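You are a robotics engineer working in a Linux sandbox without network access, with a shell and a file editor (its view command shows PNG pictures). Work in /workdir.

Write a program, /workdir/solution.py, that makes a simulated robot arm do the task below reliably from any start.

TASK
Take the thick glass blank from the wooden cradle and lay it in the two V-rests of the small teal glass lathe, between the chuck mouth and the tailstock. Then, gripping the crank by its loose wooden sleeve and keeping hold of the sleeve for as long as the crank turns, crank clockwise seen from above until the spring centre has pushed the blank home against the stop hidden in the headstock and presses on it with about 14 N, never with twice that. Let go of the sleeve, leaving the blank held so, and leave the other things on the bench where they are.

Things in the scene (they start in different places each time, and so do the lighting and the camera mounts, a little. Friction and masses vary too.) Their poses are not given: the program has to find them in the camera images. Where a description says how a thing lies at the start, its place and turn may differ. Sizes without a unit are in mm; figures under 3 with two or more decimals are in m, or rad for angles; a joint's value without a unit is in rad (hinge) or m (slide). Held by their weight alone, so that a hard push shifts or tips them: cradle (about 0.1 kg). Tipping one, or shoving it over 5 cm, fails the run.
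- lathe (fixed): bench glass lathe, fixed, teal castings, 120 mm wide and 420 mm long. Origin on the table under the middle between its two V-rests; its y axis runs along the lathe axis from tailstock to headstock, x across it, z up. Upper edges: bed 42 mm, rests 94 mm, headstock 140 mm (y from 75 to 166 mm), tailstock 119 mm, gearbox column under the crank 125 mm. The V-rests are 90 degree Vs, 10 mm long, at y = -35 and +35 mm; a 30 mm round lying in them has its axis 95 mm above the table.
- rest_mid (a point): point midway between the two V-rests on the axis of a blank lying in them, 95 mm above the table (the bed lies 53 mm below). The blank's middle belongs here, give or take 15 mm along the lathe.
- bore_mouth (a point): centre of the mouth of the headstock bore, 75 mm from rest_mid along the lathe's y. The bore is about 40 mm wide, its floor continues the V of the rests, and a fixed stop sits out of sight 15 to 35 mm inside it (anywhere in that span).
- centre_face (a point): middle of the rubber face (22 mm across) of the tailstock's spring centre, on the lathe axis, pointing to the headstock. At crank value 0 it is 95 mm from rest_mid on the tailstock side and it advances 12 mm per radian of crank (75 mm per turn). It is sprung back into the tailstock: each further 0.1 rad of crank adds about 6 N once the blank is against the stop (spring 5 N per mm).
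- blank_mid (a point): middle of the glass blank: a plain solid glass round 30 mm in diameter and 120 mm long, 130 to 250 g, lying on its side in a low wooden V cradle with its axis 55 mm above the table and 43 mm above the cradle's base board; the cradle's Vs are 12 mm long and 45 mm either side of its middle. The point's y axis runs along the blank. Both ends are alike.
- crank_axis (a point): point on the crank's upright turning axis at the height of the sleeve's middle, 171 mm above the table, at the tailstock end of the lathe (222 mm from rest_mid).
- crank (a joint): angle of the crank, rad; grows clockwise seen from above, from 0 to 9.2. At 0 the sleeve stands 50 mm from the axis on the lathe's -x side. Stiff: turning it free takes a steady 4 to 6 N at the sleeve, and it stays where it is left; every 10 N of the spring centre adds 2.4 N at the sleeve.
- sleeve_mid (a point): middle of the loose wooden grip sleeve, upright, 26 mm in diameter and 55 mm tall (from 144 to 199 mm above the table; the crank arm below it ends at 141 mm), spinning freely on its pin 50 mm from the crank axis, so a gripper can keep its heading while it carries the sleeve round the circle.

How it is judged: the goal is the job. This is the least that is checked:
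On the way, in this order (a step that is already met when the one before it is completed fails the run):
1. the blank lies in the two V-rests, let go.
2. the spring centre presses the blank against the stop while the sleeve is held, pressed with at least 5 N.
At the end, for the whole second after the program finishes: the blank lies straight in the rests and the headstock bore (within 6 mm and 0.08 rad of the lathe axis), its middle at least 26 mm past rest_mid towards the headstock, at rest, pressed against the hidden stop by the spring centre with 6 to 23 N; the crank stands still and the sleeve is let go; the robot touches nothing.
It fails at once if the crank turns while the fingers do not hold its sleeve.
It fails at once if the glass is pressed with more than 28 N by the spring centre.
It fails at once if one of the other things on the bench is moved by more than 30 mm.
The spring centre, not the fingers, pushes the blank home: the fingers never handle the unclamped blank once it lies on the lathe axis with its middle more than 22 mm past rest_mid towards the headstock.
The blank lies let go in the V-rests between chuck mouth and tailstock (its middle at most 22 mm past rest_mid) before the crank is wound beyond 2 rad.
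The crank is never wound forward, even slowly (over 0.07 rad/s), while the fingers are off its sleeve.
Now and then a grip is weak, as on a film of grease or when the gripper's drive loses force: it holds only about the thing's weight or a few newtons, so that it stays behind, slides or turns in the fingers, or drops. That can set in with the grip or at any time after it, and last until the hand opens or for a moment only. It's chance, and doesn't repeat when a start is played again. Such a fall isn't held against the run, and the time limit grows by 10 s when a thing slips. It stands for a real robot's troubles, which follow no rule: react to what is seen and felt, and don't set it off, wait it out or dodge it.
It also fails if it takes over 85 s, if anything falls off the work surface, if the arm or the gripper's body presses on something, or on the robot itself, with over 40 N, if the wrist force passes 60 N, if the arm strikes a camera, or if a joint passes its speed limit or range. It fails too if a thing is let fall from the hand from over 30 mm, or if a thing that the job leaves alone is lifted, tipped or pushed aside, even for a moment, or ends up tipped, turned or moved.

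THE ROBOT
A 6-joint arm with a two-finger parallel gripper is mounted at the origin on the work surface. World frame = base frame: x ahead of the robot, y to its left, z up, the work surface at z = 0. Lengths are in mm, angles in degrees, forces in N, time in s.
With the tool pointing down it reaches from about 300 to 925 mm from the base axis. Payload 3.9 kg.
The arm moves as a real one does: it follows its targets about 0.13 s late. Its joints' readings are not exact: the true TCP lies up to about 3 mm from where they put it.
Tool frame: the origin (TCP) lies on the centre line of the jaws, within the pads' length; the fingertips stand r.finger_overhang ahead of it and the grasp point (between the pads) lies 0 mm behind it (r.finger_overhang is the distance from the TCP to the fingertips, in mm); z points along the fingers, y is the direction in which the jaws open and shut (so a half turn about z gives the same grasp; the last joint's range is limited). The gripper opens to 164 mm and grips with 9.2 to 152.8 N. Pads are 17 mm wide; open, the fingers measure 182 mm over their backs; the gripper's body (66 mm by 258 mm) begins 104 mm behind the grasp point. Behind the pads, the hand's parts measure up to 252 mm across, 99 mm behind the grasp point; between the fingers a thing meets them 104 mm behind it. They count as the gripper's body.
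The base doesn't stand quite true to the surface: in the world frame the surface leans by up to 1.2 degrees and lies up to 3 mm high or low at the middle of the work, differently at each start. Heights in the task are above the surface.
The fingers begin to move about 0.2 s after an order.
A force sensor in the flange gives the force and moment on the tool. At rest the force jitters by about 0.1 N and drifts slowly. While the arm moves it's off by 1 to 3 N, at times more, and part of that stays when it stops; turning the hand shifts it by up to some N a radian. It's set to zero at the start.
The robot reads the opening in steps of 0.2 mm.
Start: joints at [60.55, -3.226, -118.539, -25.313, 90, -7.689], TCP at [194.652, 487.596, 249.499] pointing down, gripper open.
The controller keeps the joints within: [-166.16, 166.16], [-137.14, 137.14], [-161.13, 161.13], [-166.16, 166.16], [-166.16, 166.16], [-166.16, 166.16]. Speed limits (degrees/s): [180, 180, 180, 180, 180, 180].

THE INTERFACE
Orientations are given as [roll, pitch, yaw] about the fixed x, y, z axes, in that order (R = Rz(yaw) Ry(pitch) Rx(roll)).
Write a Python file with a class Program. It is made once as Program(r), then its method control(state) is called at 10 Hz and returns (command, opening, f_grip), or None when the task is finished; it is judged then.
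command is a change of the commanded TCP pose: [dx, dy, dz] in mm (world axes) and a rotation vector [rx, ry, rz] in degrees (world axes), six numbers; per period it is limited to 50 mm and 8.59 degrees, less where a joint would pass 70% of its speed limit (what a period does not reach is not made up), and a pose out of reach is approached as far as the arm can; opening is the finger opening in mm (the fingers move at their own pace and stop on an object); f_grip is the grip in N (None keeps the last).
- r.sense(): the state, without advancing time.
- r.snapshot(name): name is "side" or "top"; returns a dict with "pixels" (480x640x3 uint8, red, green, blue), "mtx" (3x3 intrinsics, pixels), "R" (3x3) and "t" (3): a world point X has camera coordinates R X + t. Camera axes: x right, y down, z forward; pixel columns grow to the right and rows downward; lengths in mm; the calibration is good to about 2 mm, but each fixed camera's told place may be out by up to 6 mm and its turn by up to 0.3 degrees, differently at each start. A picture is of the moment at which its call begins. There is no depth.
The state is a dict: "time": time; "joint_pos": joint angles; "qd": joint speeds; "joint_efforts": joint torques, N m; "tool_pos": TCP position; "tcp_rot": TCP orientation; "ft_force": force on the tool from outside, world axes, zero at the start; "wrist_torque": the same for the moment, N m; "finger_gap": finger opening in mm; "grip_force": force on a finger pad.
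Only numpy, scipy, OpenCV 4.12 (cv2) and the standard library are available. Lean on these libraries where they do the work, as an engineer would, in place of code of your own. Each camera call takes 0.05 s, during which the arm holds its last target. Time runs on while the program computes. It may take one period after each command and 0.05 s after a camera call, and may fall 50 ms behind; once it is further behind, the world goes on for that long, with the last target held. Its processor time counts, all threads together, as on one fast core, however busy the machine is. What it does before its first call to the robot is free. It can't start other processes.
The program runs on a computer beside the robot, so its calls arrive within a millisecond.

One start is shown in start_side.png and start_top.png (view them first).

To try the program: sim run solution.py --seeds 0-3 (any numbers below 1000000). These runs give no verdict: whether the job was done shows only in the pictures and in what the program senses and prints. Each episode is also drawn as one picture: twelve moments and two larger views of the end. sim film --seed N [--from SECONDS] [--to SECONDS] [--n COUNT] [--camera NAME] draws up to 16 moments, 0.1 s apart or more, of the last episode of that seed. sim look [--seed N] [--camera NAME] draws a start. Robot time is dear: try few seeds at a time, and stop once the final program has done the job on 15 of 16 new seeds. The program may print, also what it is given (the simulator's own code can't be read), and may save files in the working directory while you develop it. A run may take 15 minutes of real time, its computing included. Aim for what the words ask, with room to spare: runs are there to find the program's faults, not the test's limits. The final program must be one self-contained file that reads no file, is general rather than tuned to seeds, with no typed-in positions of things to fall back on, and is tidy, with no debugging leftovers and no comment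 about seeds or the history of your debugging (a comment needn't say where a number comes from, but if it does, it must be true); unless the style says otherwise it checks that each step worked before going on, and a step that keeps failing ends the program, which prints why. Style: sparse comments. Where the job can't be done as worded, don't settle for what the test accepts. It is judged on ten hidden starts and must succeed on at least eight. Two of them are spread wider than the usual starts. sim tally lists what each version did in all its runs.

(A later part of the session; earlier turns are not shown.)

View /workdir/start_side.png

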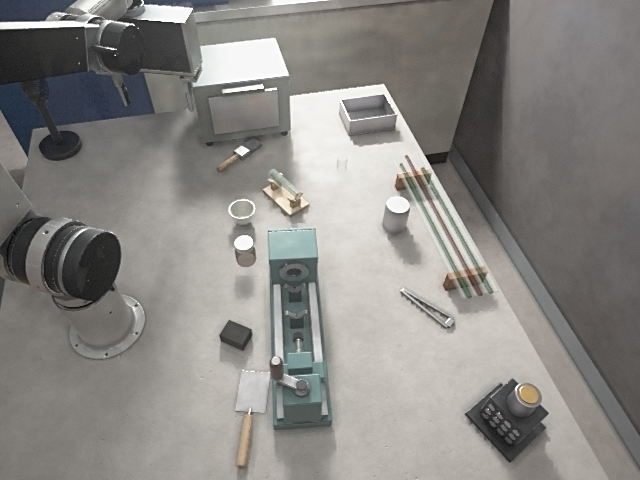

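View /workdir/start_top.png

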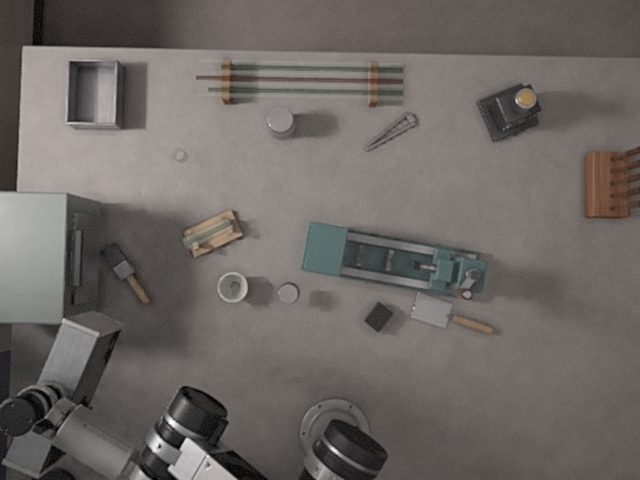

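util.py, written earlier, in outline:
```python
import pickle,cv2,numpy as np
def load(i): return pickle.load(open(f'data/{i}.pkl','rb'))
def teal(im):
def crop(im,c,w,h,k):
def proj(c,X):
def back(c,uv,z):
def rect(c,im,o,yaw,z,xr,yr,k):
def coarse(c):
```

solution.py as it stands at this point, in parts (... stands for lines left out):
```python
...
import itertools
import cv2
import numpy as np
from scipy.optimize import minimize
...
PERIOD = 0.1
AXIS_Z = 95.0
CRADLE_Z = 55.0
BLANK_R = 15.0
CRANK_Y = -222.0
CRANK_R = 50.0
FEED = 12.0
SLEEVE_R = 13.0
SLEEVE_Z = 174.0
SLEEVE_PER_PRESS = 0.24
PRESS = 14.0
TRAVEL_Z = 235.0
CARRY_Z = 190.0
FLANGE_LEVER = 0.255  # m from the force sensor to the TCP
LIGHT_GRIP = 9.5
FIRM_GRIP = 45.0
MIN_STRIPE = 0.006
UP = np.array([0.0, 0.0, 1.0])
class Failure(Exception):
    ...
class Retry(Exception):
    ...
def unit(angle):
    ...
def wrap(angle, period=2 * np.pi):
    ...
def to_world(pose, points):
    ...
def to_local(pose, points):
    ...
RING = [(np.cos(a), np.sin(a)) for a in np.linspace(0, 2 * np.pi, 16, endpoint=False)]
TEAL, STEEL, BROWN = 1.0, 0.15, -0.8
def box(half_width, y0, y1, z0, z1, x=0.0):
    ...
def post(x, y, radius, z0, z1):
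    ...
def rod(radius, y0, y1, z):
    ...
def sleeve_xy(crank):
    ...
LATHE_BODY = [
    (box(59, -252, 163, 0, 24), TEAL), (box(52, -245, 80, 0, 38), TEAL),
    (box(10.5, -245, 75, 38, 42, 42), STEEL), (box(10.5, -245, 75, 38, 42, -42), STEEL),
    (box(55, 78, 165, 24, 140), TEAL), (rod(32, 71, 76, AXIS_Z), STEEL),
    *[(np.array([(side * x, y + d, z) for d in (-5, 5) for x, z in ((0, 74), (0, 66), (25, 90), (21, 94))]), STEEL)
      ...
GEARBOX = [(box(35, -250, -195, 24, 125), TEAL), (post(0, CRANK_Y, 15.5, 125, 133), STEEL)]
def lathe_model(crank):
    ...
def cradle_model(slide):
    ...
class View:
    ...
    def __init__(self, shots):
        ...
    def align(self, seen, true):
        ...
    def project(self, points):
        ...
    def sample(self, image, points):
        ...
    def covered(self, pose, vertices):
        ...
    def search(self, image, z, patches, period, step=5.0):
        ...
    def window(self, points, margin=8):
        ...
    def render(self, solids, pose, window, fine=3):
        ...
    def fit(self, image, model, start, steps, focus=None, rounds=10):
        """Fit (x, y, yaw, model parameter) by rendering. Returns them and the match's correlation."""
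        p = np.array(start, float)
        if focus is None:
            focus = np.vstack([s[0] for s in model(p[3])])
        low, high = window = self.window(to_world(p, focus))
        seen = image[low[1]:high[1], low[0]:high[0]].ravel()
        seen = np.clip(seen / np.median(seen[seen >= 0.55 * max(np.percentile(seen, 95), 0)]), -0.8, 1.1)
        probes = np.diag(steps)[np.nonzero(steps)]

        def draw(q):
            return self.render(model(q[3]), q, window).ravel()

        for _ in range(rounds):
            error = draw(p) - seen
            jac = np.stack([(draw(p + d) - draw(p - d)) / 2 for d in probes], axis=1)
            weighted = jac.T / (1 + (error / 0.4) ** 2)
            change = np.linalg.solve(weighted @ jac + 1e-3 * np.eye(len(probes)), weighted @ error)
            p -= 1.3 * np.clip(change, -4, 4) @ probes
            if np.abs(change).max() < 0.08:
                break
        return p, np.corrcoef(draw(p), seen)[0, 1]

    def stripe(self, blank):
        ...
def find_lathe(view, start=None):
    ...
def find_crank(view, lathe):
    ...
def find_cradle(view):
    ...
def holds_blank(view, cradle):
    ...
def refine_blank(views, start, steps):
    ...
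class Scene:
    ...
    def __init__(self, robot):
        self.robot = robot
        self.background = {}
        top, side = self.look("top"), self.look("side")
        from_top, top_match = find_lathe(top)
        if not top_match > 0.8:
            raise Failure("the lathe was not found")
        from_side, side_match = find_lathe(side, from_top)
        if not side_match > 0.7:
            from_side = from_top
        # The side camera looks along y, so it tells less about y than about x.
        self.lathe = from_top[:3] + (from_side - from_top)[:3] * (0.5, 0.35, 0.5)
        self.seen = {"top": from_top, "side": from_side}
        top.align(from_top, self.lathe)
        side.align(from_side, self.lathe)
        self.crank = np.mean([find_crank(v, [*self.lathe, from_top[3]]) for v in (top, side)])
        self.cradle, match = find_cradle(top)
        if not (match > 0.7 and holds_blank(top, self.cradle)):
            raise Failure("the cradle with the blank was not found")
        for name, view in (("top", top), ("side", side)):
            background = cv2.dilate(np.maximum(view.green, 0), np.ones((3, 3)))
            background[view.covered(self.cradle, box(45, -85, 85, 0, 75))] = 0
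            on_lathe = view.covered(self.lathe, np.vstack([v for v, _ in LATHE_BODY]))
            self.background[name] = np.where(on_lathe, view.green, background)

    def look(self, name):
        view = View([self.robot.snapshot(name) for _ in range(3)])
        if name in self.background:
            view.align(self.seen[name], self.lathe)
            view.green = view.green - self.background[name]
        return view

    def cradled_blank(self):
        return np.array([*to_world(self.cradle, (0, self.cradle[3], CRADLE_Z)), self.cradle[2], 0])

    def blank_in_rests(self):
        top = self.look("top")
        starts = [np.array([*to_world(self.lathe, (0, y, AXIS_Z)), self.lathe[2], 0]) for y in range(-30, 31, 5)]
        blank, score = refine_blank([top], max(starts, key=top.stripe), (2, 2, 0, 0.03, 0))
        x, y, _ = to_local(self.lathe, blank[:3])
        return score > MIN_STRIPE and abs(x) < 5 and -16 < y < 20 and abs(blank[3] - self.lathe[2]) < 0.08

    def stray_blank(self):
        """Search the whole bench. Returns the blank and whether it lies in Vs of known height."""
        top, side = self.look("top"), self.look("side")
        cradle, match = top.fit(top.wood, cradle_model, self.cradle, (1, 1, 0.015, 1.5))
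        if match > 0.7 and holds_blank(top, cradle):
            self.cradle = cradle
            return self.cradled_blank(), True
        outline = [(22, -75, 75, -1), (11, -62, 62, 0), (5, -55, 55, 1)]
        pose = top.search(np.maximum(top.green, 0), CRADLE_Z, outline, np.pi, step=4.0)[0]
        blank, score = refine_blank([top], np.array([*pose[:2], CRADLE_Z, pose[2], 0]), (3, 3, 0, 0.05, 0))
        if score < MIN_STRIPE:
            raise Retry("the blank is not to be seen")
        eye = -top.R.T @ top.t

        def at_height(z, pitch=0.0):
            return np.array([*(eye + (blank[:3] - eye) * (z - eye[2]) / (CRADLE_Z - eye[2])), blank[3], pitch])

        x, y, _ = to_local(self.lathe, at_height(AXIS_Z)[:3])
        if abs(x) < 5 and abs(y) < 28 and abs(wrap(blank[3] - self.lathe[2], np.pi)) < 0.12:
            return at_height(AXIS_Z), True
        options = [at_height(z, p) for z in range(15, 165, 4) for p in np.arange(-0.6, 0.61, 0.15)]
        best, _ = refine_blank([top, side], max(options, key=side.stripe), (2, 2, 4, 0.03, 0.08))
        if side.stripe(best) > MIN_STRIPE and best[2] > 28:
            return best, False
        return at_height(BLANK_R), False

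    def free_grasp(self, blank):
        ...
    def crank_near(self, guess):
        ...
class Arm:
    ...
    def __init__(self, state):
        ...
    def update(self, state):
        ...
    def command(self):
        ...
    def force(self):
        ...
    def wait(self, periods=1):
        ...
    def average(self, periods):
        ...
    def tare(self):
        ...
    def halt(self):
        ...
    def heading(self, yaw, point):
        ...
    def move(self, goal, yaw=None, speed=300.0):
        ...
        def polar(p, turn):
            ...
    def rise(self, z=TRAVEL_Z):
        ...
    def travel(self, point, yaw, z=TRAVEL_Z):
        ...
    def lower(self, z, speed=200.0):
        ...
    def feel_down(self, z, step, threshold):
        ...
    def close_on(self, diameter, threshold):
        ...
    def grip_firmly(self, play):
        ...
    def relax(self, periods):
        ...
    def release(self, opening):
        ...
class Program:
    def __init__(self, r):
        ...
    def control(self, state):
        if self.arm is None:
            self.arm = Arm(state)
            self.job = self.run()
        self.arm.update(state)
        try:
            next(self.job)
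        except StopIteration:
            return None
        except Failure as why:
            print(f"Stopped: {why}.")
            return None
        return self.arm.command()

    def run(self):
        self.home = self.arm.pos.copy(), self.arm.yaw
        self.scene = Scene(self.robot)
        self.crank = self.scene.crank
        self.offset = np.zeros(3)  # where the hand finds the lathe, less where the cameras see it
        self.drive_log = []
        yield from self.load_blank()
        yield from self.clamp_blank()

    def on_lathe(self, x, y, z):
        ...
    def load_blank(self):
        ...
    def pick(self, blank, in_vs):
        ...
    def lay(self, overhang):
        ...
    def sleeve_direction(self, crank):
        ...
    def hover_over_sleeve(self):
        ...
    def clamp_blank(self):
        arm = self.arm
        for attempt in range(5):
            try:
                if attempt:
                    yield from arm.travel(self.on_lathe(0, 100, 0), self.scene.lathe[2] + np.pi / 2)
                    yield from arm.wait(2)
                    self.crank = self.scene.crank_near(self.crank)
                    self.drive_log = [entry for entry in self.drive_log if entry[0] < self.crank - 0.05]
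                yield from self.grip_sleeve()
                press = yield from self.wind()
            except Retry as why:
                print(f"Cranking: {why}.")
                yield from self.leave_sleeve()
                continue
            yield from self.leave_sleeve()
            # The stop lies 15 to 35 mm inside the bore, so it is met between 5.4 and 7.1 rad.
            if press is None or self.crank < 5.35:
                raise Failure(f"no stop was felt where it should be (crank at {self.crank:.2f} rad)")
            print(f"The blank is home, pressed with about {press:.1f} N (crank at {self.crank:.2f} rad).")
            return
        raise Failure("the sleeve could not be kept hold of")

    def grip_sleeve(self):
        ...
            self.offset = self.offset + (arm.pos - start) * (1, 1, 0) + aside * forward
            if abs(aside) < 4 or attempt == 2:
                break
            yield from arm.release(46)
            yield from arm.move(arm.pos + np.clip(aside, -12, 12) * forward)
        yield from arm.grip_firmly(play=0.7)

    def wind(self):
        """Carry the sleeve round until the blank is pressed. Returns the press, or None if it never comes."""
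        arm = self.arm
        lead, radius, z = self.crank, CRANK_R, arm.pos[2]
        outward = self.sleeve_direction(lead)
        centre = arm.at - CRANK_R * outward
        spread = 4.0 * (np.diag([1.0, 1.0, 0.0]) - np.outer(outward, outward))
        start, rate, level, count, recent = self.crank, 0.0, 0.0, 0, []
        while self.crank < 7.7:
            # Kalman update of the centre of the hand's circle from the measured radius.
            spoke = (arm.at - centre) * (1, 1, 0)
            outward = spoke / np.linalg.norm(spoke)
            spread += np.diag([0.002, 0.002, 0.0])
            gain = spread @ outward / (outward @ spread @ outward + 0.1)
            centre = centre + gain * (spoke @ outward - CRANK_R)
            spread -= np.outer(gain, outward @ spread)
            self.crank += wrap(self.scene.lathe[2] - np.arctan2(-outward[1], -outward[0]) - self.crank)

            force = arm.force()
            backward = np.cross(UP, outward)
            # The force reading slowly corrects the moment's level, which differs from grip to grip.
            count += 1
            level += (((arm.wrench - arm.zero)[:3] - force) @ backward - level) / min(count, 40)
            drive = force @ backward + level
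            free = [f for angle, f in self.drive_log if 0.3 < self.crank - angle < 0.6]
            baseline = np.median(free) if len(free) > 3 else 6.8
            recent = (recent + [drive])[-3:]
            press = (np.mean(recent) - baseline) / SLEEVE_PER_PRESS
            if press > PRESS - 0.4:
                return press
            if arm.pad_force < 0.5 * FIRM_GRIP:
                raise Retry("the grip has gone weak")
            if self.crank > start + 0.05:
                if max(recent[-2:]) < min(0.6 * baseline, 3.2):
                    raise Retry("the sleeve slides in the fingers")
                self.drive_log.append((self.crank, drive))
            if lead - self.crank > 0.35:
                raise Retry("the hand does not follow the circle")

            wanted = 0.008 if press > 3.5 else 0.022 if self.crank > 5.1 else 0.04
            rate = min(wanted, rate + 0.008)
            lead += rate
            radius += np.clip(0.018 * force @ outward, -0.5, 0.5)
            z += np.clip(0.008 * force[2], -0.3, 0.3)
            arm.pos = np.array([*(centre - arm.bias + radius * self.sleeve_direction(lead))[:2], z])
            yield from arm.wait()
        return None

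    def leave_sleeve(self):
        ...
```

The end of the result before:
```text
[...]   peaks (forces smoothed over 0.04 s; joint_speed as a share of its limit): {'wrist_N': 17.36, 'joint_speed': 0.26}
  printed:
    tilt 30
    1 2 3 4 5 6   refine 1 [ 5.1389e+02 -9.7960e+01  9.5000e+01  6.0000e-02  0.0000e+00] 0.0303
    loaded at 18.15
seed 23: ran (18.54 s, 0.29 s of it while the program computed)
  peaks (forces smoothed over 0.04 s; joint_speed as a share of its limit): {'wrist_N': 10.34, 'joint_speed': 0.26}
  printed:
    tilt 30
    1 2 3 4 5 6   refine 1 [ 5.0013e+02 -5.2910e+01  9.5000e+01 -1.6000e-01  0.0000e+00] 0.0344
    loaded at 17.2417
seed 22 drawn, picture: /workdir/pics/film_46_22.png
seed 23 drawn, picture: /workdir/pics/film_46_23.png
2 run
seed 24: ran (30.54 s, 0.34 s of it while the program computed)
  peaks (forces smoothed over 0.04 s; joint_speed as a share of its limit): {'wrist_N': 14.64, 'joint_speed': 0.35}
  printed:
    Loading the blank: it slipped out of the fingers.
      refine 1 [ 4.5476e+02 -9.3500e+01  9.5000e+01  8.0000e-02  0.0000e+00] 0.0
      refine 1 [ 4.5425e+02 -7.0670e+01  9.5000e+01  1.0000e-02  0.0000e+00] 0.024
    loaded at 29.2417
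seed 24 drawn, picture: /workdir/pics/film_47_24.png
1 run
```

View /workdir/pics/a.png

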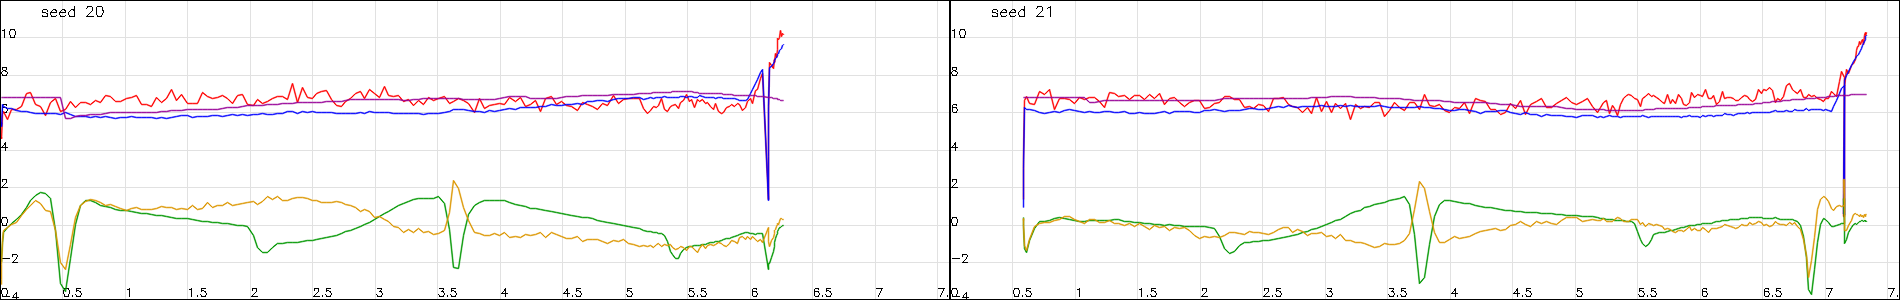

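```bash
cd /workdir; python3 - <<'E'
s=open('solution.py').read()
def rep(a,b):
    global s
    assert s.count(a)==1,a
    s=s.replace(a,b)
rep("        seen = np.clip(seen / np.median(seen[seen >= 0.55 * max(np.percentile(seen, 95), 0)]), -0.8, 1.1)\n",
"""        coloured = seen[seen > max(0.55 * np.percentile(seen, 95), 0.01)]
        if not coloured.size:
            return p, 0.0
        seen = np.clip(seen / np.median(coloured), -0.8, 1.1)
""")
a=s.index("        self.cradle, match = find_cradle(top)"); b=s.index("    def look(")
s=s[:a]+'''        self.first_views = {"top": top, "side": side}
        self.cradle = None

    def locate_cradle(self, least_match):
        top = self.look("top")
        self.cradle, match = find_cradle(top)
        if not (match > least_match and holds_blank(top, self.cradle)):
            return False
        # What was green at the start, the blank apart, is taken out of later views.
        for name, view in self.first_views.items():
            background = cv2.dilate(np.maximum(view.green, 0), np.ones((3, 3)))
            background[view.covered(self.cradle, box(45, -85, 85, 0, 75))] = 0
            on_lathe = view.covered(self.lathe, np.vstack([v for v, _ in LATHE_BODY]))
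            self.background[name] = np.where(on_lathe, view.green, background)
        return True

'''+s[b:]
rep("        self.background = {}\n","        self.seen, self.background = {}, {}\n")
rep('''        if name in self.background:
            view.align(self.seen[name], self.lathe)
            view.green = view.green - self.background[name]
''','''        if name in self.seen:
            view.align(self.seen[name], self.lathe)
        view.green -= self.background.get(name, 0)
''')
a=s.index("    def blank_in_rests"); b=s.index("    def stray_blank")
s=s[:a]+'''    def blank_on_axis(self, low, high):
        """Whether the blank lies along the lathe's axis with its middle between low and high."""
        top = self.look("top")
        starts = [np.array([*to_world(self.lathe, (0, y, AXIS_Z)), self.lathe[2], 0]) for y in range(-30, 61, 5)]
        blank, score = refine_blank([top], max(starts, key=top.stripe), (2, 2, 0, 0.03, 0))
        x, y, _ = to_local(self.lathe, blank[:3])
        return score > MIN_STRIPE and abs(x) < 5 and low < y < high and abs(blank[3] - self.lathe[2]) < 0.08

    def blank_in_rests(self):
        return self.blank_on_axis(-16, 18)

'''+s[b:]
rep('''        yield from self.load_blank()
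        yield from self.clamp_blank()
''','''        if not self.scene.locate_cradle(0.82):
            yield from self.hover_over_sleeve()
            if not self.scene.locate_cradle(0.65):
                raise Failure("the cradle with the blank was not found")
        yield from self.load_blank()
        press = yield from self.clamp_blank()
        if not self.scene.blank_on_axis(12, 65):
            raise Failure("the blank is not seen lying in the bore")
        print(f"The blank is home, pressed with about {press:.1f} N (crank at {self.crank:.2f} rad).")
''')
rep('''            print(f"The blank is home, pressed with about {press:.1f} N (crank at {self.crank:.2f} rad).")
            return
''','''            return press
''')
rep('''            free = [f for angle, f in self.drive_log if 0.3 < self.crank - angle < 0.6]
            baseline = np.median(free) if len(free) > 3 else 6.8
''','''            baseline = self.free_drive()
''')
rep('''    def wind(self):''','''    def free_drive(self):
        """Force at the sleeve without the spring, taken from further back than a full press reaches."""
        lately = [f for angle, f in self.drive_log if 0.3 < self.crank - angle < 0.6]
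        if len(lately) < 4:
            return 6.8
        return max(np.median(lately), np.median([f for _, f in self.drive_log]) - 1)

    def wind(self):''')
rep("except Failure as why:","except (Failure, Retry) as why:")
open('solution.py','w').write(s)
E
cat solution.py; awk 'length>120' solution.py; python3 - <<'E'
import sys; sys.argv=['x']
exec(open('off.py').read()); import util
for i in range(20):
    d=util.load(i); sh=[('top',0,d['top'])]*3+[('side',0,d['side'])]*3+[('top',0,d['top2'])]*3
    print(S.Scene(R(sh)).locate_cradle(.82),end=' ')
E
```

```text
"""Load a glass blank into the bench lathe and clamp it with the spring centre."""
import itertools

import cv2
import numpy as np
from scipy.optimize import minimize

cv2.setNumThreads(1)

# Lengths in mm, angles in rad, forces in N. A pose is (x, y, yaw).
PERIOD = 0.1
AXIS_Z = 95.0
CRADLE_Z = 55.0
BLANK_R = 15.0
CRANK_Y = -222.0
CRANK_R = 50.0
FEED = 12.0
SLEEVE_R = 13.0
SLEEVE_Z = 174.0
SLEEVE_PER_PRESS = 0.24
PRESS = 14.0
TRAVEL_Z = 235.0
CARRY_Z = 190.0
FLANGE_LEVER = 0.255  # m from the force sensor to the TCP
LIGHT_GRIP = 9.5
FIRM_GRIP = 45.0
MIN_STRIPE = 0.006
UP = np.array([0.0, 0.0, 1.0])


class Failure(Exception):
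    """The job cannot go on."""


class Retry(Exception):
    """A step went wrong in a way that another try may mend."""


def unit(angle):
    return np.array([np.cos(angle), np.sin(angle), 0.0])


def wrap(angle, period=2 * np.pi):
    return (angle + period / 2) % period - period / 2


def to_world(pose, points):
    turn = np.array([unit(pose[2]), unit(pose[2] + np.pi / 2), UP])
    return np.asarray(points, float) @ turn + (pose[0], pose[1], 0)


def to_local(pose, points):
    turn = np.array([unit(pose[2]), unit(pose[2] + np.pi / 2), UP])
    return (points - np.array([pose[0], pose[1], 0])) @ turn.T


# ---- Solid models: (convex vertex set, colour value), painted in order ----

RING = [(np.cos(a), np.sin(a)) for a in np.linspace(0, 2 * np.pi, 16, endpoint=False)]
TEAL, STEEL, BROWN = 1.0, 0.15, -0.8


def box(half_width, y0, y1, z0, z1, x=0.0):
    return np.array(list(itertools.product((x - half_width, x + half_width), (y0, y1), (z0, z1))), float)


def post(x, y, radius, z0, z1):
    return np.array([(x + radius * c, y + radius * s, z) for c, s in RING for z in (z0, z1)])


def rod(radius, y0, y1, z):
    return np.array([(radius * c, y, z + radius * s) for c, s in RING for y in (y0, y1)])


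def sleeve_xy(crank):
    return -CRANK_R * np.cos(crank), CRANK_Y + CRANK_R * np.sin(crank)


LATHE_BODY = [
    (box(59, -252, 163, 0, 24), TEAL), (box(52, -245, 80, 0, 38), TEAL),
    (box(10.5, -245, 75, 38, 42, 42), STEEL), (box(10.5, -245, 75, 38, 42, -42), STEEL),
    (box(55, 78, 165, 24, 140), TEAL), (rod(32, 71, 76, AXIS_Z), STEEL),
    *[(np.array([(side * x, y + d, z) for d in (-5, 5) for x, z in ((0, 74), (0, 66), (25, 90), (21, 94))]), STEEL)
      for y in (35, -35) for side in (-1, 1)]]
GEARBOX = [(box(35, -250, -195, 24, 125), TEAL), (post(0, CRANK_Y, 15.5, 125, 133), STEEL)]


def lathe_model(crank):
    face = -95 + FEED * crank
    x, y = sleeve_xy(crank)
    tailstock = [(rod(11, face - 12, face, AXIS_Z), STEEL), (rod(7, face - 56, face, AXIS_Z), STEEL),
                 (box(52, face - 90, face - 55, 42, 64), TEAL), (box(24, face - 90, face - 56, 64, 119), TEAL)]
    arm = np.vstack([post(0, CRANK_Y, 10, 133, 141), post(x, y, 10, 133, 141)])
    handle = [(arm, STEEL), (post(x, y, 13, 144, 199), BROWN), (post(x, y, 11, 199, 202), STEEL)]
    return LATHE_BODY + tailstock + GEARBOX + handle


def cradle_model(slide):
    board = [(box(35, -65, 65, 0, 12), 1.0)] + [(box(23, y - 6, y + 6, 12, 54), 1.0) for y in (-45, 45)]
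    return board + [(rod(BLANK_R, slide - 60, slide + 60, CRADLE_Z), 0.55),
                    (rod(7, slide - 57, slide + 57, CRADLE_Z), 0.2)]


class View:
    """Several frames of one camera, averaged and white-balanced on the bench."""

    def __init__(self, shots):
        self.K, self.R, self.t = (np.asarray(shots[0][k], float) for k in ("mtx", "R", "t"))
        rgb = np.mean([s["pixels"] for s in shots], axis=0, dtype=np.float32)
        rgb /= np.median(rgb[120:400:4, 120:520:4].reshape(-1, 3), axis=0)
        r, g, b = cv2.split(cv2.GaussianBlur(rgb, (0, 0), 0.8))
        light = (r + g + b) / 3 + 0.15
        self.teal = (g - r) / light
        self.wood = (r - b) / light
        self.green = np.clip(np.minimum(g - r, g - b) / light, -0.06, 0.08)

    def align(self, seen, true):
        """Correct the calibration so that a thing seen at one pose is seen at the other."""
        turn = cv2.Rodrigues(UP * (seen[2] - true[2]))[0]
        self.t = self.t + self.R @ (to_world(seen, (0, 0, 0)) - turn @ to_world(true, (0, 0, 0)))
        self.R = self.R @ turn

    def project(self, points):
        p = (points @ self.R.T + self.t) @ self.K.T
        return p[..., :2] / p[..., 2:]

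    def sample(self, image, points):
        uv = self.project(points).astype(np.float32)
        return cv2.remap(image, uv[..., 0], uv[..., 1], cv2.INTER_LINEAR)

    def covered(self, pose, vertices):
        hull = cv2.convexHull(self.project(to_world(pose, vertices)).astype(np.int32))
        return cv2.fillConvexPoly(np.zeros(self.green.shape, np.uint8), hull, 1) > 0

    def search(self, image, z, patches, period, step=5.0):
        """Best pose and score, within reach, of a template of weighted rectangles lying at height z."""
        x, y = np.meshgrid(np.arange(100, 950, step), np.arange(-650, 650, step), indexing="ij")
        plan = self.sample(image, np.dstack([x, y, np.full_like(x, z)]))
        n = int(max(np.abs(p[:3]).max() for p in patches) * 1.3 / step)
        u, v = np.mgrid[-n:n + 1, -n:n + 1] * step
        best = (-np.inf, None)
        for yaw in np.arange(-period / 2, period / 2, 0.1):
            across, along = u * np.cos(yaw) + v * np.sin(yaw), v * np.cos(yaw) - u * np.sin(yaw)
            kernel = np.zeros(u.shape, np.float32)
            for half_width, y0, y1, weight in patches:
                kernel[(np.abs(across) <= half_width) & (along >= y0) & (along <= y1)] = weight
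            kernel[kernel > 0] /= kernel[kernel > 0].sum()
            kernel[kernel < 0] /= -kernel[kernel < 0].sum()
            score = cv2.filter2D(plan, -1, kernel)
            k = score.argmax()
            if score.flat[k] > best[0]:
                best = (score.flat[k], np.array([x.flat[k], y.flat[k], yaw]))
        return best[1], best[0]

    def window(self, points, margin=8):
        uv = self.project(points)
        low = np.clip(uv.min(0) - margin, 0, (630, 470)).astype(int)
        return low, np.clip(uv.max(0) + margin, low + 4, (640, 480)).astype(int)

    def render(self, solids, pose, window, fine=3):
        low, high = window
        canvas = np.full(((high - low) * fine)[::-1], 100, np.uint8)
        for vertices, value in solids:
            uv = (self.project(to_world(pose, vertices)) - low + 0.5) * fine - 0.5
            hull = cv2.convexHull(np.round(uv * 16).astype(np.int32))
            cv2.fillConvexPoly(canvas, hull, int(100 + 100 * value), cv2.LINE_8, 4)
        small = cv2.resize(canvas.astype(np.float32), tuple(high - low), interpolation=cv2.INTER_AREA)
        return cv2.GaussianBlur(small, (0, 0), 1.2) / 100 - 1

    def fit(self, image, model, start, steps, focus=None, rounds=10):
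        """Fit (x, y, yaw, model parameter) by rendering. Returns them and the match's correlation."""
        p = np.array(start, float)
        if focus is None:
            focus = np.vstack([s[0] for s in model(p[3])])
        low, high = window = self.window(to_world(p, focus))
        seen = image[low[1]:high[1], low[0]:high[0]].ravel()
        coloured = seen[seen > max(0.55 * np.percentile(seen, 95), 0.01)]
        if not coloured.size:
            return p, 0.0
        seen = np.clip(seen / np.median(coloured), -0.8, 1.1)
        probes = np.diag(steps)[np.nonzero(steps)]

        def draw(q):
            return self.render(model(q[3]), q, window).ravel()

        for _ in range(rounds):
            error = draw(p) - seen
            jac = np.stack([(draw(p + d) - draw(p - d)) / 2 for d in probes], axis=1)
            weighted = jac.T / (1 + (error / 0.4) ** 2)
            change = np.linalg.solve(weighted @ jac + 1e-3 * np.eye(len(probes)), weighted @ error)
            p -= 1.3 * np.clip(change, -4, 4) @ probes
            if np.abs(change).max() < 0.08:
                break
        return p, np.corrcoef(draw(p), seen)[0, 1]

    def stripe(self, blank):
        """How strongly the blank's green core shows at (x, y, z, yaw, pitch)."""
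        axis = unit(blank[3] + np.pi / 2) * np.cos(blank[4]) + UP * np.sin(blank[4])
        across = np.cross(axis, blank[:3] + self.R.T @ self.t)
        across *= 14 / np.linalg.norm(across)
        along = np.linspace(-76, 76, 39)
        line = blank[:3] + along[:, None] * axis
        left, left_core, right_core, right = self.sample(self.green, np.array([line + k * across for k in (-1, -0.2, 0.2, 1)]))
        ridge = (left_core + right_core) / 2 - np.maximum(np.maximum(left, right), -0.005)
        return float(np.mean(np.where(np.abs(along) < 58, ridge, -np.maximum(ridge, 0))))


def find_lathe(view, start=None):
    if start is None:
        outline = [(85, -285, 195, -1), (55, -250, 165, 0.5), (55, 78, 165, 1)]
        start = [*view.search(view.teal, 70, outline, 2 * np.pi, step=10.0)[0], 0.3]
    return view.fit(view.teal, lathe_model, start, (1, 1, 0.005, 0.03), rounds=16)


def find_crank(view, lathe):
    """Crank angle from a fit of the crank end alone."""
    focus = box(62, -260, -165, 125, 202)
    return view.fit(view.teal, lathe_model, lathe, (1, 1, 0, 0.03), focus)[0][3]


def find_cradle(view):
    outline = [(55, -85, 85, -1), (35, -65, 65, 1), (14, -65, 65, 0), (8, -50, 50, -8)]
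    pose = view.search(np.clip(view.wood, 0, 0.35), 35, outline, np.pi)[0]
    return view.fit(view.wood, cradle_model, [*pose, 0], (1, 1, 0.015, 1.5), rounds=14)


def holds_blank(view, cradle):
    """Whether glass hides the wood all along the cradle's middle."""
    y = np.linspace(-35, 35, 8)
    lines = [[(x, v, z) for v in y] for x, z in ((0, CRADLE_Z), (-27, 12), (27, 12))]
    middle, *edges = view.sample(view.wood, to_world(cradle, lines))
    return middle.max() < np.median(edges, axis=1).max()


def refine_blank(views, start, steps):
    """Best blank near start; only the entries with a non-zero step are varied."""
    probes = np.diag(steps)[np.nonzero(steps)]
    n = len(probes)
    result = minimize(lambda q: -sum(v.stripe(start + q @ probes) for v in views), np.zeros(n), method="Nelder-Mead",
                      options={"initial_simplex": np.vstack([np.zeros(n), np.eye(n)]), "xatol": 0.1, "maxfev": 200})
    return start + result.x @ probes, -result.fun


class Scene:
    """Where things are, as both cameras see them."""

    def __init__(self, robot):
        self.robot = robot
        self.seen, self.background = {}, {}
        top, side = self.look("top"), self.look("side")
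        from_top, top_match = find_lathe(top)
        if not top_match > 0.8:
            raise Failure("the lathe was not found")
        from_side, side_match = find_lathe(side, from_top)
        if not side_match > 0.7:
            from_side = from_top
        # The side camera looks along y, so it tells less about y than about x.
        self.lathe = from_top[:3] + (from_side - from_top)[:3] * (0.5, 0.35, 0.5)
        self.seen = {"top": from_top, "side": from_side}
        top.align(from_top, self.lathe)
        side.align(from_side, self.lathe)
        self.crank = np.mean([find_crank(v, [*self.lathe, from_top[3]]) for v in (top, side)])
        self.first_views = {"top": top, "side": side}
        self.cradle = None

    def locate_cradle(self, least_match):
        top = self.look("top")
        self.cradle, match = find_cradle(top)
        if not (match > least_match and holds_blank(top, self.cradle)):
            return False
        # What was green at the start, the blank apart, is taken out of later views.
        for name, view in self.first_views.items():
            background = cv2.dilate(np.maximum(view.green, 0), np.ones((3, 3)))
            background[view.covered(self.cradle, box(45, -85, 85, 0, 75))] = 0
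            on_lathe = view.covered(self.lathe, np.vstack([v for v, _ in LATHE_BODY]))
            self.background[name] = np.where(on_lathe, view.green, background)
        return True

    def look(self, name):
        view = View([self.robot.snapshot(name) for _ in range(3)])
        if name in self.seen:
            view.align(self.seen[name], self.lathe)
        view.green -= self.background.get(name, 0)
        return view

    def cradled_blank(self):
        return np.array([*to_world(self.cradle, (0, self.cradle[3], CRADLE_Z)), self.cradle[2], 0])

    def blank_on_axis(self, low, high):
        """Whether the blank lies along the lathe's axis with its middle between low and high."""
        top = self.look("top")
        starts = [np.array([*to_world(self.lathe, (0, y, AXIS_Z)), self.lathe[2], 0]) for y in range(-30, 61, 5)]
        blank, score = refine_blank([top], max(starts, key=top.stripe), (2, 2, 0, 0.03, 0))
        x, y, _ = to_local(self.lathe, blank[:3])
        return score > MIN_STRIPE and abs(x) < 5 and low < y < high and abs(blank[3] - self.lathe[2]) < 0.08

    def blank_in_rests(self):
        return self.blank_on_axis(-16, 18)

    def stray_blank(self):
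        """Search the whole bench. Returns the blank and whether it lies in Vs of known height."""
        top, side = self.look("top"), self.look("side")
        cradle, match = top.fit(top.wood, cradle_model, self.cradle, (1, 1, 0.015, 1.5))
        if match > 0.7 and holds_blank(top, cradle):
            self.cradle = cradle
            return self.cradled_blank(), True
        outline = [(22, -75, 75, -1), (11, -62, 62, 0), (5, -55, 55, 1)]
        pose = top.search(np.maximum(top.green, 0), CRADLE_Z, outline, np.pi, step=4.0)[0]
        blank, score = refine_blank([top], np.array([*pose[:2], CRADLE_Z, pose[2], 0]), (3, 3, 0, 0.05, 0))
        if score < MIN_STRIPE:
            raise Retry("the blank is not to be seen")
        eye = -top.R.T @ top.t

        def at_height(z, pitch=0.0):
            return np.array([*(eye + (blank[:3] - eye) * (z - eye[2]) / (CRADLE_Z - eye[2])), blank[3], pitch])

        x, y, _ = to_local(self.lathe, at_height(AXIS_Z)[:3])
        if abs(x) < 5 and abs(y) < 28 and abs(wrap(blank[3] - self.lathe[2], np.pi)) < 0.12:
            return at_height(AXIS_Z), True
        options = [at_height(z, p) for z in range(15, 165, 4) for p in np.arange(-0.6, 0.61, 0.15)]
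        best, _ = refine_blank([top, side], max(options, key=side.stripe), (2, 2, 4, 0.03, 0.08))
        if side.stripe(best) > MIN_STRIPE and best[2] > 28:
            return best, False
        return at_height(BLANK_R), False

    def free_grasp(self, blank):
        """The point and yaw, as near the blank's own as can be, at which the open hand clears the lathe."""
        axis = unit(blank[3] + np.pi / 2) * np.cos(blank[4]) + UP * np.sin(blank[4])
        hand = np.array([(x, y, 97) for x in np.linspace(-132, 132, 23) for y in (-37, 0, 37)]
                        + [(x, y, -11) for x in (-38, -29, 29, 38) for y in (-9, 9)])
        solids = np.array([(v.min(0), v.max(0)) for v, _ in lathe_model(self.crank)])
        for twist, shift in itertools.product((0, 0.25, -0.25, 0.5, -0.5), (0, 7, -7, 14, -14)):
            point, yaw = blank[:3] + shift * axis, blank[3] + twist
< truncated lines 334-387 >
...self.wait(3)
        self.zero = yield from self.average(3)
        self.bias = self.at - self.pos
        if np.linalg.norm(self.bias) > 6:
            raise Failure("the arm does not reach its target")

    def halt(self):
        """Take back the part of the target that the arm has not reached."""
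        self.pos = self.at - self.bias

    def heading(self, yaw, point):
        """The nearest half turn of yaw that keeps the last joint well inside its range at point."""
        swing = np.arctan2(point[1], point[0]) - np.arctan2(self.pos[1], self.pos[0])
        turns = wrap(yaw - self.yaw, np.pi) + np.array([0, np.pi, -np.pi])
        return self.yaw + min((t for t in turns if abs(self.last_joint + swing - t) < 2.55), key=abs)

    def move(self, goal, yaw=None, speed=300.0):
        """Smooth move, swinging round the base."""
        def polar(p, turn):
            return np.array([np.hypot(p[0], p[1]), np.arctan2(p[1], p[0]), p[2], turn])

        start = polar(self.pos, self.yaw)
        span = polar(goal, self.yaw if yaw is None else yaw) - start
        length = np.linalg.norm(goal - self.pos)
        duration = max(1.5 * length / speed, np.sqrt(length / 200), 1.3 * abs(span[3]), 1.3 * abs(span[3] - span[1]))
        periods = int(duration / PERIOD) + 1
        before = self.wrench[:3]
        for k in range(1, periods + 1):
            s = k / periods
            radius, azimuth, z, self.yaw = start + span * s * s * (3 - 2 * s)
            self.pos = radius * unit(azimuth) + z * UP
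            yield from self.wait()
            if np.linalg.norm(self.wrench[:3] - before) > 25 and span[2] <= 0:
                self.halt()
                raise Retry("the hand met an obstacle")

    def rise(self, z=TRAVEL_Z):
        if self.pos[2] < z - 1:
            yield from self.move(np.array([*self.pos[:2], z]), speed=250)

    def travel(self, point, yaw, z=TRAVEL_Z):
        """Go to height z above point."""
        yield from self.rise(z)
        yield from self.move(np.array([*point[:2], z]), self.heading(yaw, point))

    def lower(self, z, speed=200.0):
        yield from self.move(np.array([*self.pos[:2], z]), speed=speed)

    def feel_down(self, z, step, threshold):
        """Descend towards z by step per period. Returns whether something was touched."""
        while self.pos[2] > z:
            self.pos = self.pos - step * UP
            yield from self.wait()
            force = self.force()
            if force[2] > threshold or np.linalg.norm(force) > 2 * threshold:
                self.halt()
                return True
        return False

    def close_on(self, diameter, threshold):
        """Close slowly until one finger touches, centre the hand on the thing, then grip lightly."""
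        jaw = unit(self.yaw + np.pi / 2)
        self.grip = LIGHT_GRIP
        self.opening = min(self.opening, diameter + 23)
        while self.gap > diameter + 1 and self.opening > diameter - 4:
            self.opening -= 1.5
            yield from self.wait()
            push = self.force() @ jaw
            if abs(push) > threshold:
                self.halt()
                self.pos = self.pos + np.sign(push) * jaw * np.clip((self.gap - diameter + 1) / 2, 0, 14)
                yield from self.wait(2)
                break
        self.opening = diameter - 8
        yield from self.wait(5)
        if not diameter - 6 < self.gap < diameter + 4:
            raise Retry(f"the fingers closed to {self.gap:.1f} mm")

    def grip_firmly(self, play):
        self.grip = FIRM_GRIP
        yield from self.wait(4)
        if self.pad_force < 0.5 * FIRM_GRIP:
            raise Retry("the grip is weak")
        self.held_gap = self.gap - play

    def relax(self, periods):
        """Give way until the held thing no longer loads the hand."""
        for _ in range(periods):
            self.pos = self.pos + np.clip(0.012 * self.force(), -0.4, 0.4)
            yield from self.wait()

    def release(self, opening):
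        self.held_gap, self.opening = None, opening
        for _ in range(20):
            yield
            if self.gap > opening - 3:
                return
        raise Failure("the fingers do not open")


class Program:
    def __init__(self, r):
        self.robot = r
        self.arm = self.job = None

    def control(self, state):
        if self.arm is None:
            self.arm = Arm(state)
            self.job = self.run()
        self.arm.update(state)
        try:
            next(self.job)
        except StopIteration:
            return None
        except (Failure, Retry) as why:
            print(f"Stopped: {why}.")
            return None
        return self.arm.command()

    def run(self):
        self.home = self.arm.pos.copy(), self.arm.yaw
        self.scene = Scene(self.robot)
        self.crank = self.scene.crank
        self.offset = np.zeros(3)  # where the hand finds the lathe, less where the cameras see it
        self.drive_log = []
        if not self.scene.locate_cradle(0.82):
            yield from self.hover_over_sleeve()
            if not self.scene.locate_cradle(0.65):
                raise Failure("the cradle with the blank was not found")
        yield from self.load_blank()
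        press = yield from self.clamp_blank()
        if not self.scene.blank_on_axis(12, 65):
            raise Failure("the blank is not seen lying in the bore")
        print(f"The blank is home, pressed with about {press:.1f} N (crank at {self.crank:.2f} rad).")

    def on_lathe(self, x, y, z):
        return to_world(self.scene.lathe, (x, y, z)) + self.offset

    def load_blank(self):
        arm = self.arm
        for attempt in range(5):
            try:
                if attempt == 0:
                    blank, in_vs = self.scene.cradled_blank(), True
                else:
                    yield from arm.travel(*self.home)
                    yield from arm.wait(2)
                    if self.scene.blank_in_rests():
                        return
                    blank, in_vs = self.scene.stray_blank()
                overhang = yield from self.pick(blank, in_vs)
                yield from self.lay(overhang)
                yield from self.hover_over_sleeve()
                if self.scene.blank_in_rests():
                    return
                raise Retry("it is not seen lying in the rests")
            except Retry as why:
                print(f"Loading the blank: {why}.")
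                yield from arm.release(60)
        raise Failure("the blank could not be laid in the rests")

    def pick(self, blank, in_vs):
        """Grip the blank. Returns where its middle lies along the tool's x axis."""
        arm = self.arm
        point, yaw = (blank[:3], blank[3]) if in_vs else self.scene.free_grasp(blank)
        z = point[2] - 2
        arm.opening = 58
        yield from arm.travel(point, yaw + np.pi / 2)
        if in_vs:
            yield from arm.lower(z)
        else:
            yield from arm.lower(z + 35)
            yield from arm.tare()
            touched = yield from arm.feel_down(z + 14, 1.2, 3)
            if touched or (yield from arm.feel_down(z - 2, 0.7, 3)):
                yield from arm.lower(arm.pos[2] + 2)
        yield from arm.tare()
        yield from arm.close_on(2 * BLANK_R, 0.35)
        yield from arm.grip_firmly(play=4)
        return (blank[:3] - point) @ unit(arm.yaw)

    def lay(self, overhang):
        arm = self.arm
        yaw = self.scene.lathe[2]
        across = unit(yaw)
        clear_of_crank = to_local(self.scene.lathe, arm.pos)[1] > -60 and arm.pos[2] < 130
        middle = self.on_lathe(0, -3, AXIS_Z)
        heading = arm.heading(yaw + np.pi / 2, middle)
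        yield from arm.travel(middle - overhang * unit(heading), heading, CARRY_Z if clear_of_crank else TRAVEL_Z)
        # A light grip limits the contact force and lets a tilted blank settle level.
        arm.grip = LIGHT_GRIP
        yield from arm.lower(AXIS_Z + 18, speed=130)
        yield from arm.tare()
        if not (yield from arm.feel_down(AXIS_Z - 22, 1.0, 1.8)):
            raise Retry("no rests were felt under it")
        downhill = np.sign(arm.force() @ across)
        for _ in range(25):
            force = arm.force()
            push = force @ across * downhill
            if push < -1 or (force[2] > 8 and push < 0.15 * force[2]):
                break
            arm.pos = arm.pos + 0.45 * downhill * across + UP * np.clip(0.04 * (force[2] - 4) - 0.45, -0.6, 0)
            yield from arm.wait()
        arm.halt()
        if arm.force()[2] < 7:
            yield from arm.feel_down(AXIS_Z - 22, 0.6, 7)
        yield from arm.relax(2)
        aside = to_local(self.scene.lathe, arm.at)[0]
        yield from arm.release(56)
        self.offset = across * np.clip(aside, -8, 8)

    def sleeve_direction(self, crank):
        return -unit(self.scene.lathe[2] - crank)

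    def hover_over_sleeve(self):
        # The jaws close along the crank arm, where a push by one finger cannot turn the crank.
        self.arm.opening = 56
        point = self.on_lathe(*sleeve_xy(self.crank), SLEEVE_Z)
        yield from self.arm.travel(point, self.scene.lathe[2] - self.crank + np.pi / 2)

    def clamp_blank(self):
        arm = self.arm
        for attempt in range(5):
            try:
                if attempt:
                    yield from arm.travel(self.on_lathe(0, 100, 0), self.scene.lathe[2] + np.pi / 2)
                    yield from arm.wait(2)
                    self.crank = self.scene.crank_near(self.crank)
                    self.drive_log = [entry for entry in self.drive_log if entry[0] < self.crank - 0.05]
                yield from self.grip_sleeve()
                press = yield from self.wind()
            except Retry as why:
                print(f"Cranking: {why}.")
                yield from self.leave_sleeve()
                continue
            yield from self.leave_sleeve()
            # The stop lies 15 to 35 mm inside the bore, so it is met between 5.4 and 7.1 rad.
            if press is None or self.crank < 5.35:
                raise Failure(f"no stop was felt where it should be (crank at {self.crank:.2f} rad)")
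            return press
        raise Failure("the sleeve could not be kept hold of")

    def grip_sleeve(self):
        arm = self.arm
        outward = self.sleeve_direction(self.crank)
        forward = np.cross(outward, UP)
        yield from self.hover_over_sleeve()
        yield from arm.lower(SLEEVE_Z, speed=120)
        for attempt in range(3):
            yield from arm.tare()
            start = arm.pos
            yield from arm.close_on(2 * SLEEVE_R, 1.0)
            # The sleeve spins freely, so the moment of a radial push shows where on the pads it sits.
            towards = outward * (1 if arm.force() @ outward < 0 else -1)
            for _ in range(20):
                if abs(arm.force() @ outward) > 5:
                    break
                arm.pos = arm.pos + 0.2 * towards
                yield from arm.wait()
            wrench = (yield from arm.average(4)) - arm.zero
            push = wrench[:3] @ outward
            aside = 1000 * wrench[5] * push / max(push * push, 16)
            yield from arm.relax(4)
            self.offset = self.offset + (arm.pos - start) * (1, 1, 0) + aside * forward
            if abs(aside) < 4 or attempt == 2:
                break
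            yield from arm.release(46)
            yield from arm.move(arm.pos + np.clip(aside, -12, 12) * forward)
        yield from arm.grip_firmly(play=0.7)

    def free_drive(self):
        """Force at the sleeve without the spring, taken from further back than a full press reaches."""
        lately = [f for angle, f in self.drive_log if 0.3 < self.crank - angle < 0.6]
        if len(lately) < 4:
            return 6.8
        return max(np.median(lately), np.median([f for _, f in self.drive_log]) - 1)

    def wind(self):
        """Carry the sleeve round until the blank is pressed. Returns the press, or None if it never comes."""
        arm = self.arm
        lead, radius, z = self.crank, CRANK_R, arm.pos[2]
        outward = self.sleeve_direction(lead)
        centre = arm.at - CRANK_R * outward
        spread = 4.0 * (np.diag([1.0, 1.0, 0.0]) - np.outer(outward, outward))
        start, rate, level, count, recent = self.crank, 0.0, 0.0, 0, []
        while self.crank < 7.7:
            # Kalman update of the centre of the hand's circle from the measured radius.
            spoke = (arm.at - centre) * (1, 1, 0)
            outward = spoke / np.linalg.norm(spoke)
            spread += np.diag([0.002, 0.002, 0.0])
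            gain = spread @ outward / (outward @ spread @ outward + 0.1)
            centre = centre + gain * (spoke @ outward - CRANK_R)
            spread -= np.outer(gain, outward @ spread)
            self.crank += wrap(self.scene.lathe[2] - np.arctan2(-outward[1], -outward[0]) - self.crank)

            force = arm.force()
            backward = np.cross(UP, outward)
            # The force reading slowly corrects the moment's level, which differs from grip to grip.
            count += 1
            level += (((arm.wrench - arm.zero)[:3] - force) @ backward - level) / min(count, 40)
            drive = force @ backward + level
            baseline = self.free_drive()
            recent = (recent + [drive])[-3:]
            press = (np.mean(recent) - baseline) / SLEEVE_PER_PRESS
            if press > PRESS - 0.4:
                return press
            if arm.pad_force < 0.5 * FIRM_GRIP:
                raise Retry("the grip has gone weak")
            if self.crank > start + 0.05:
                if max(recent[-2:]) < min(0.6 * baseline, 3.2):
                    raise Retry("the sleeve slides in the fingers")
                self.drive_log.append((self.crank, drive))
            if lead - self.crank > 0.35:
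                raise Retry("the hand does not follow the circle")

            wanted = 0.008 if press > 3.5 else 0.022 if self.crank > 5.1 else 0.04
            rate = min(wanted, rate + 0.008)
            lead += rate
            radius += np.clip(0.018 * force @ outward, -0.5, 0.5)
            z += np.clip(0.008 * force[2], -0.3, 0.3)
            arm.pos = np.array([*(centre - arm.bias + radius * self.sleeve_direction(lead))[:2], z])
            yield from arm.wait()
        return None

    def leave_sleeve(self):
        # Unload the arm first, or it would spring forward against the sleeve as the fingers open.
        arm = self.arm
        arm.held_gap, arm.grip = None, LIGHT_GRIP
        arm.halt()
        yield from arm.wait(2)
        yield from arm.relax(3)
        yield from arm.release(56)
        yield from arm.rise()
        yield from arm.wait(3)
        left, left_core, right_core, right = self.sample(self.green, np.array([line + k * across for k in (-1, -0.2, 0.2, 1)]))
True True True True True True True True True True True True True True True True True True True True
```

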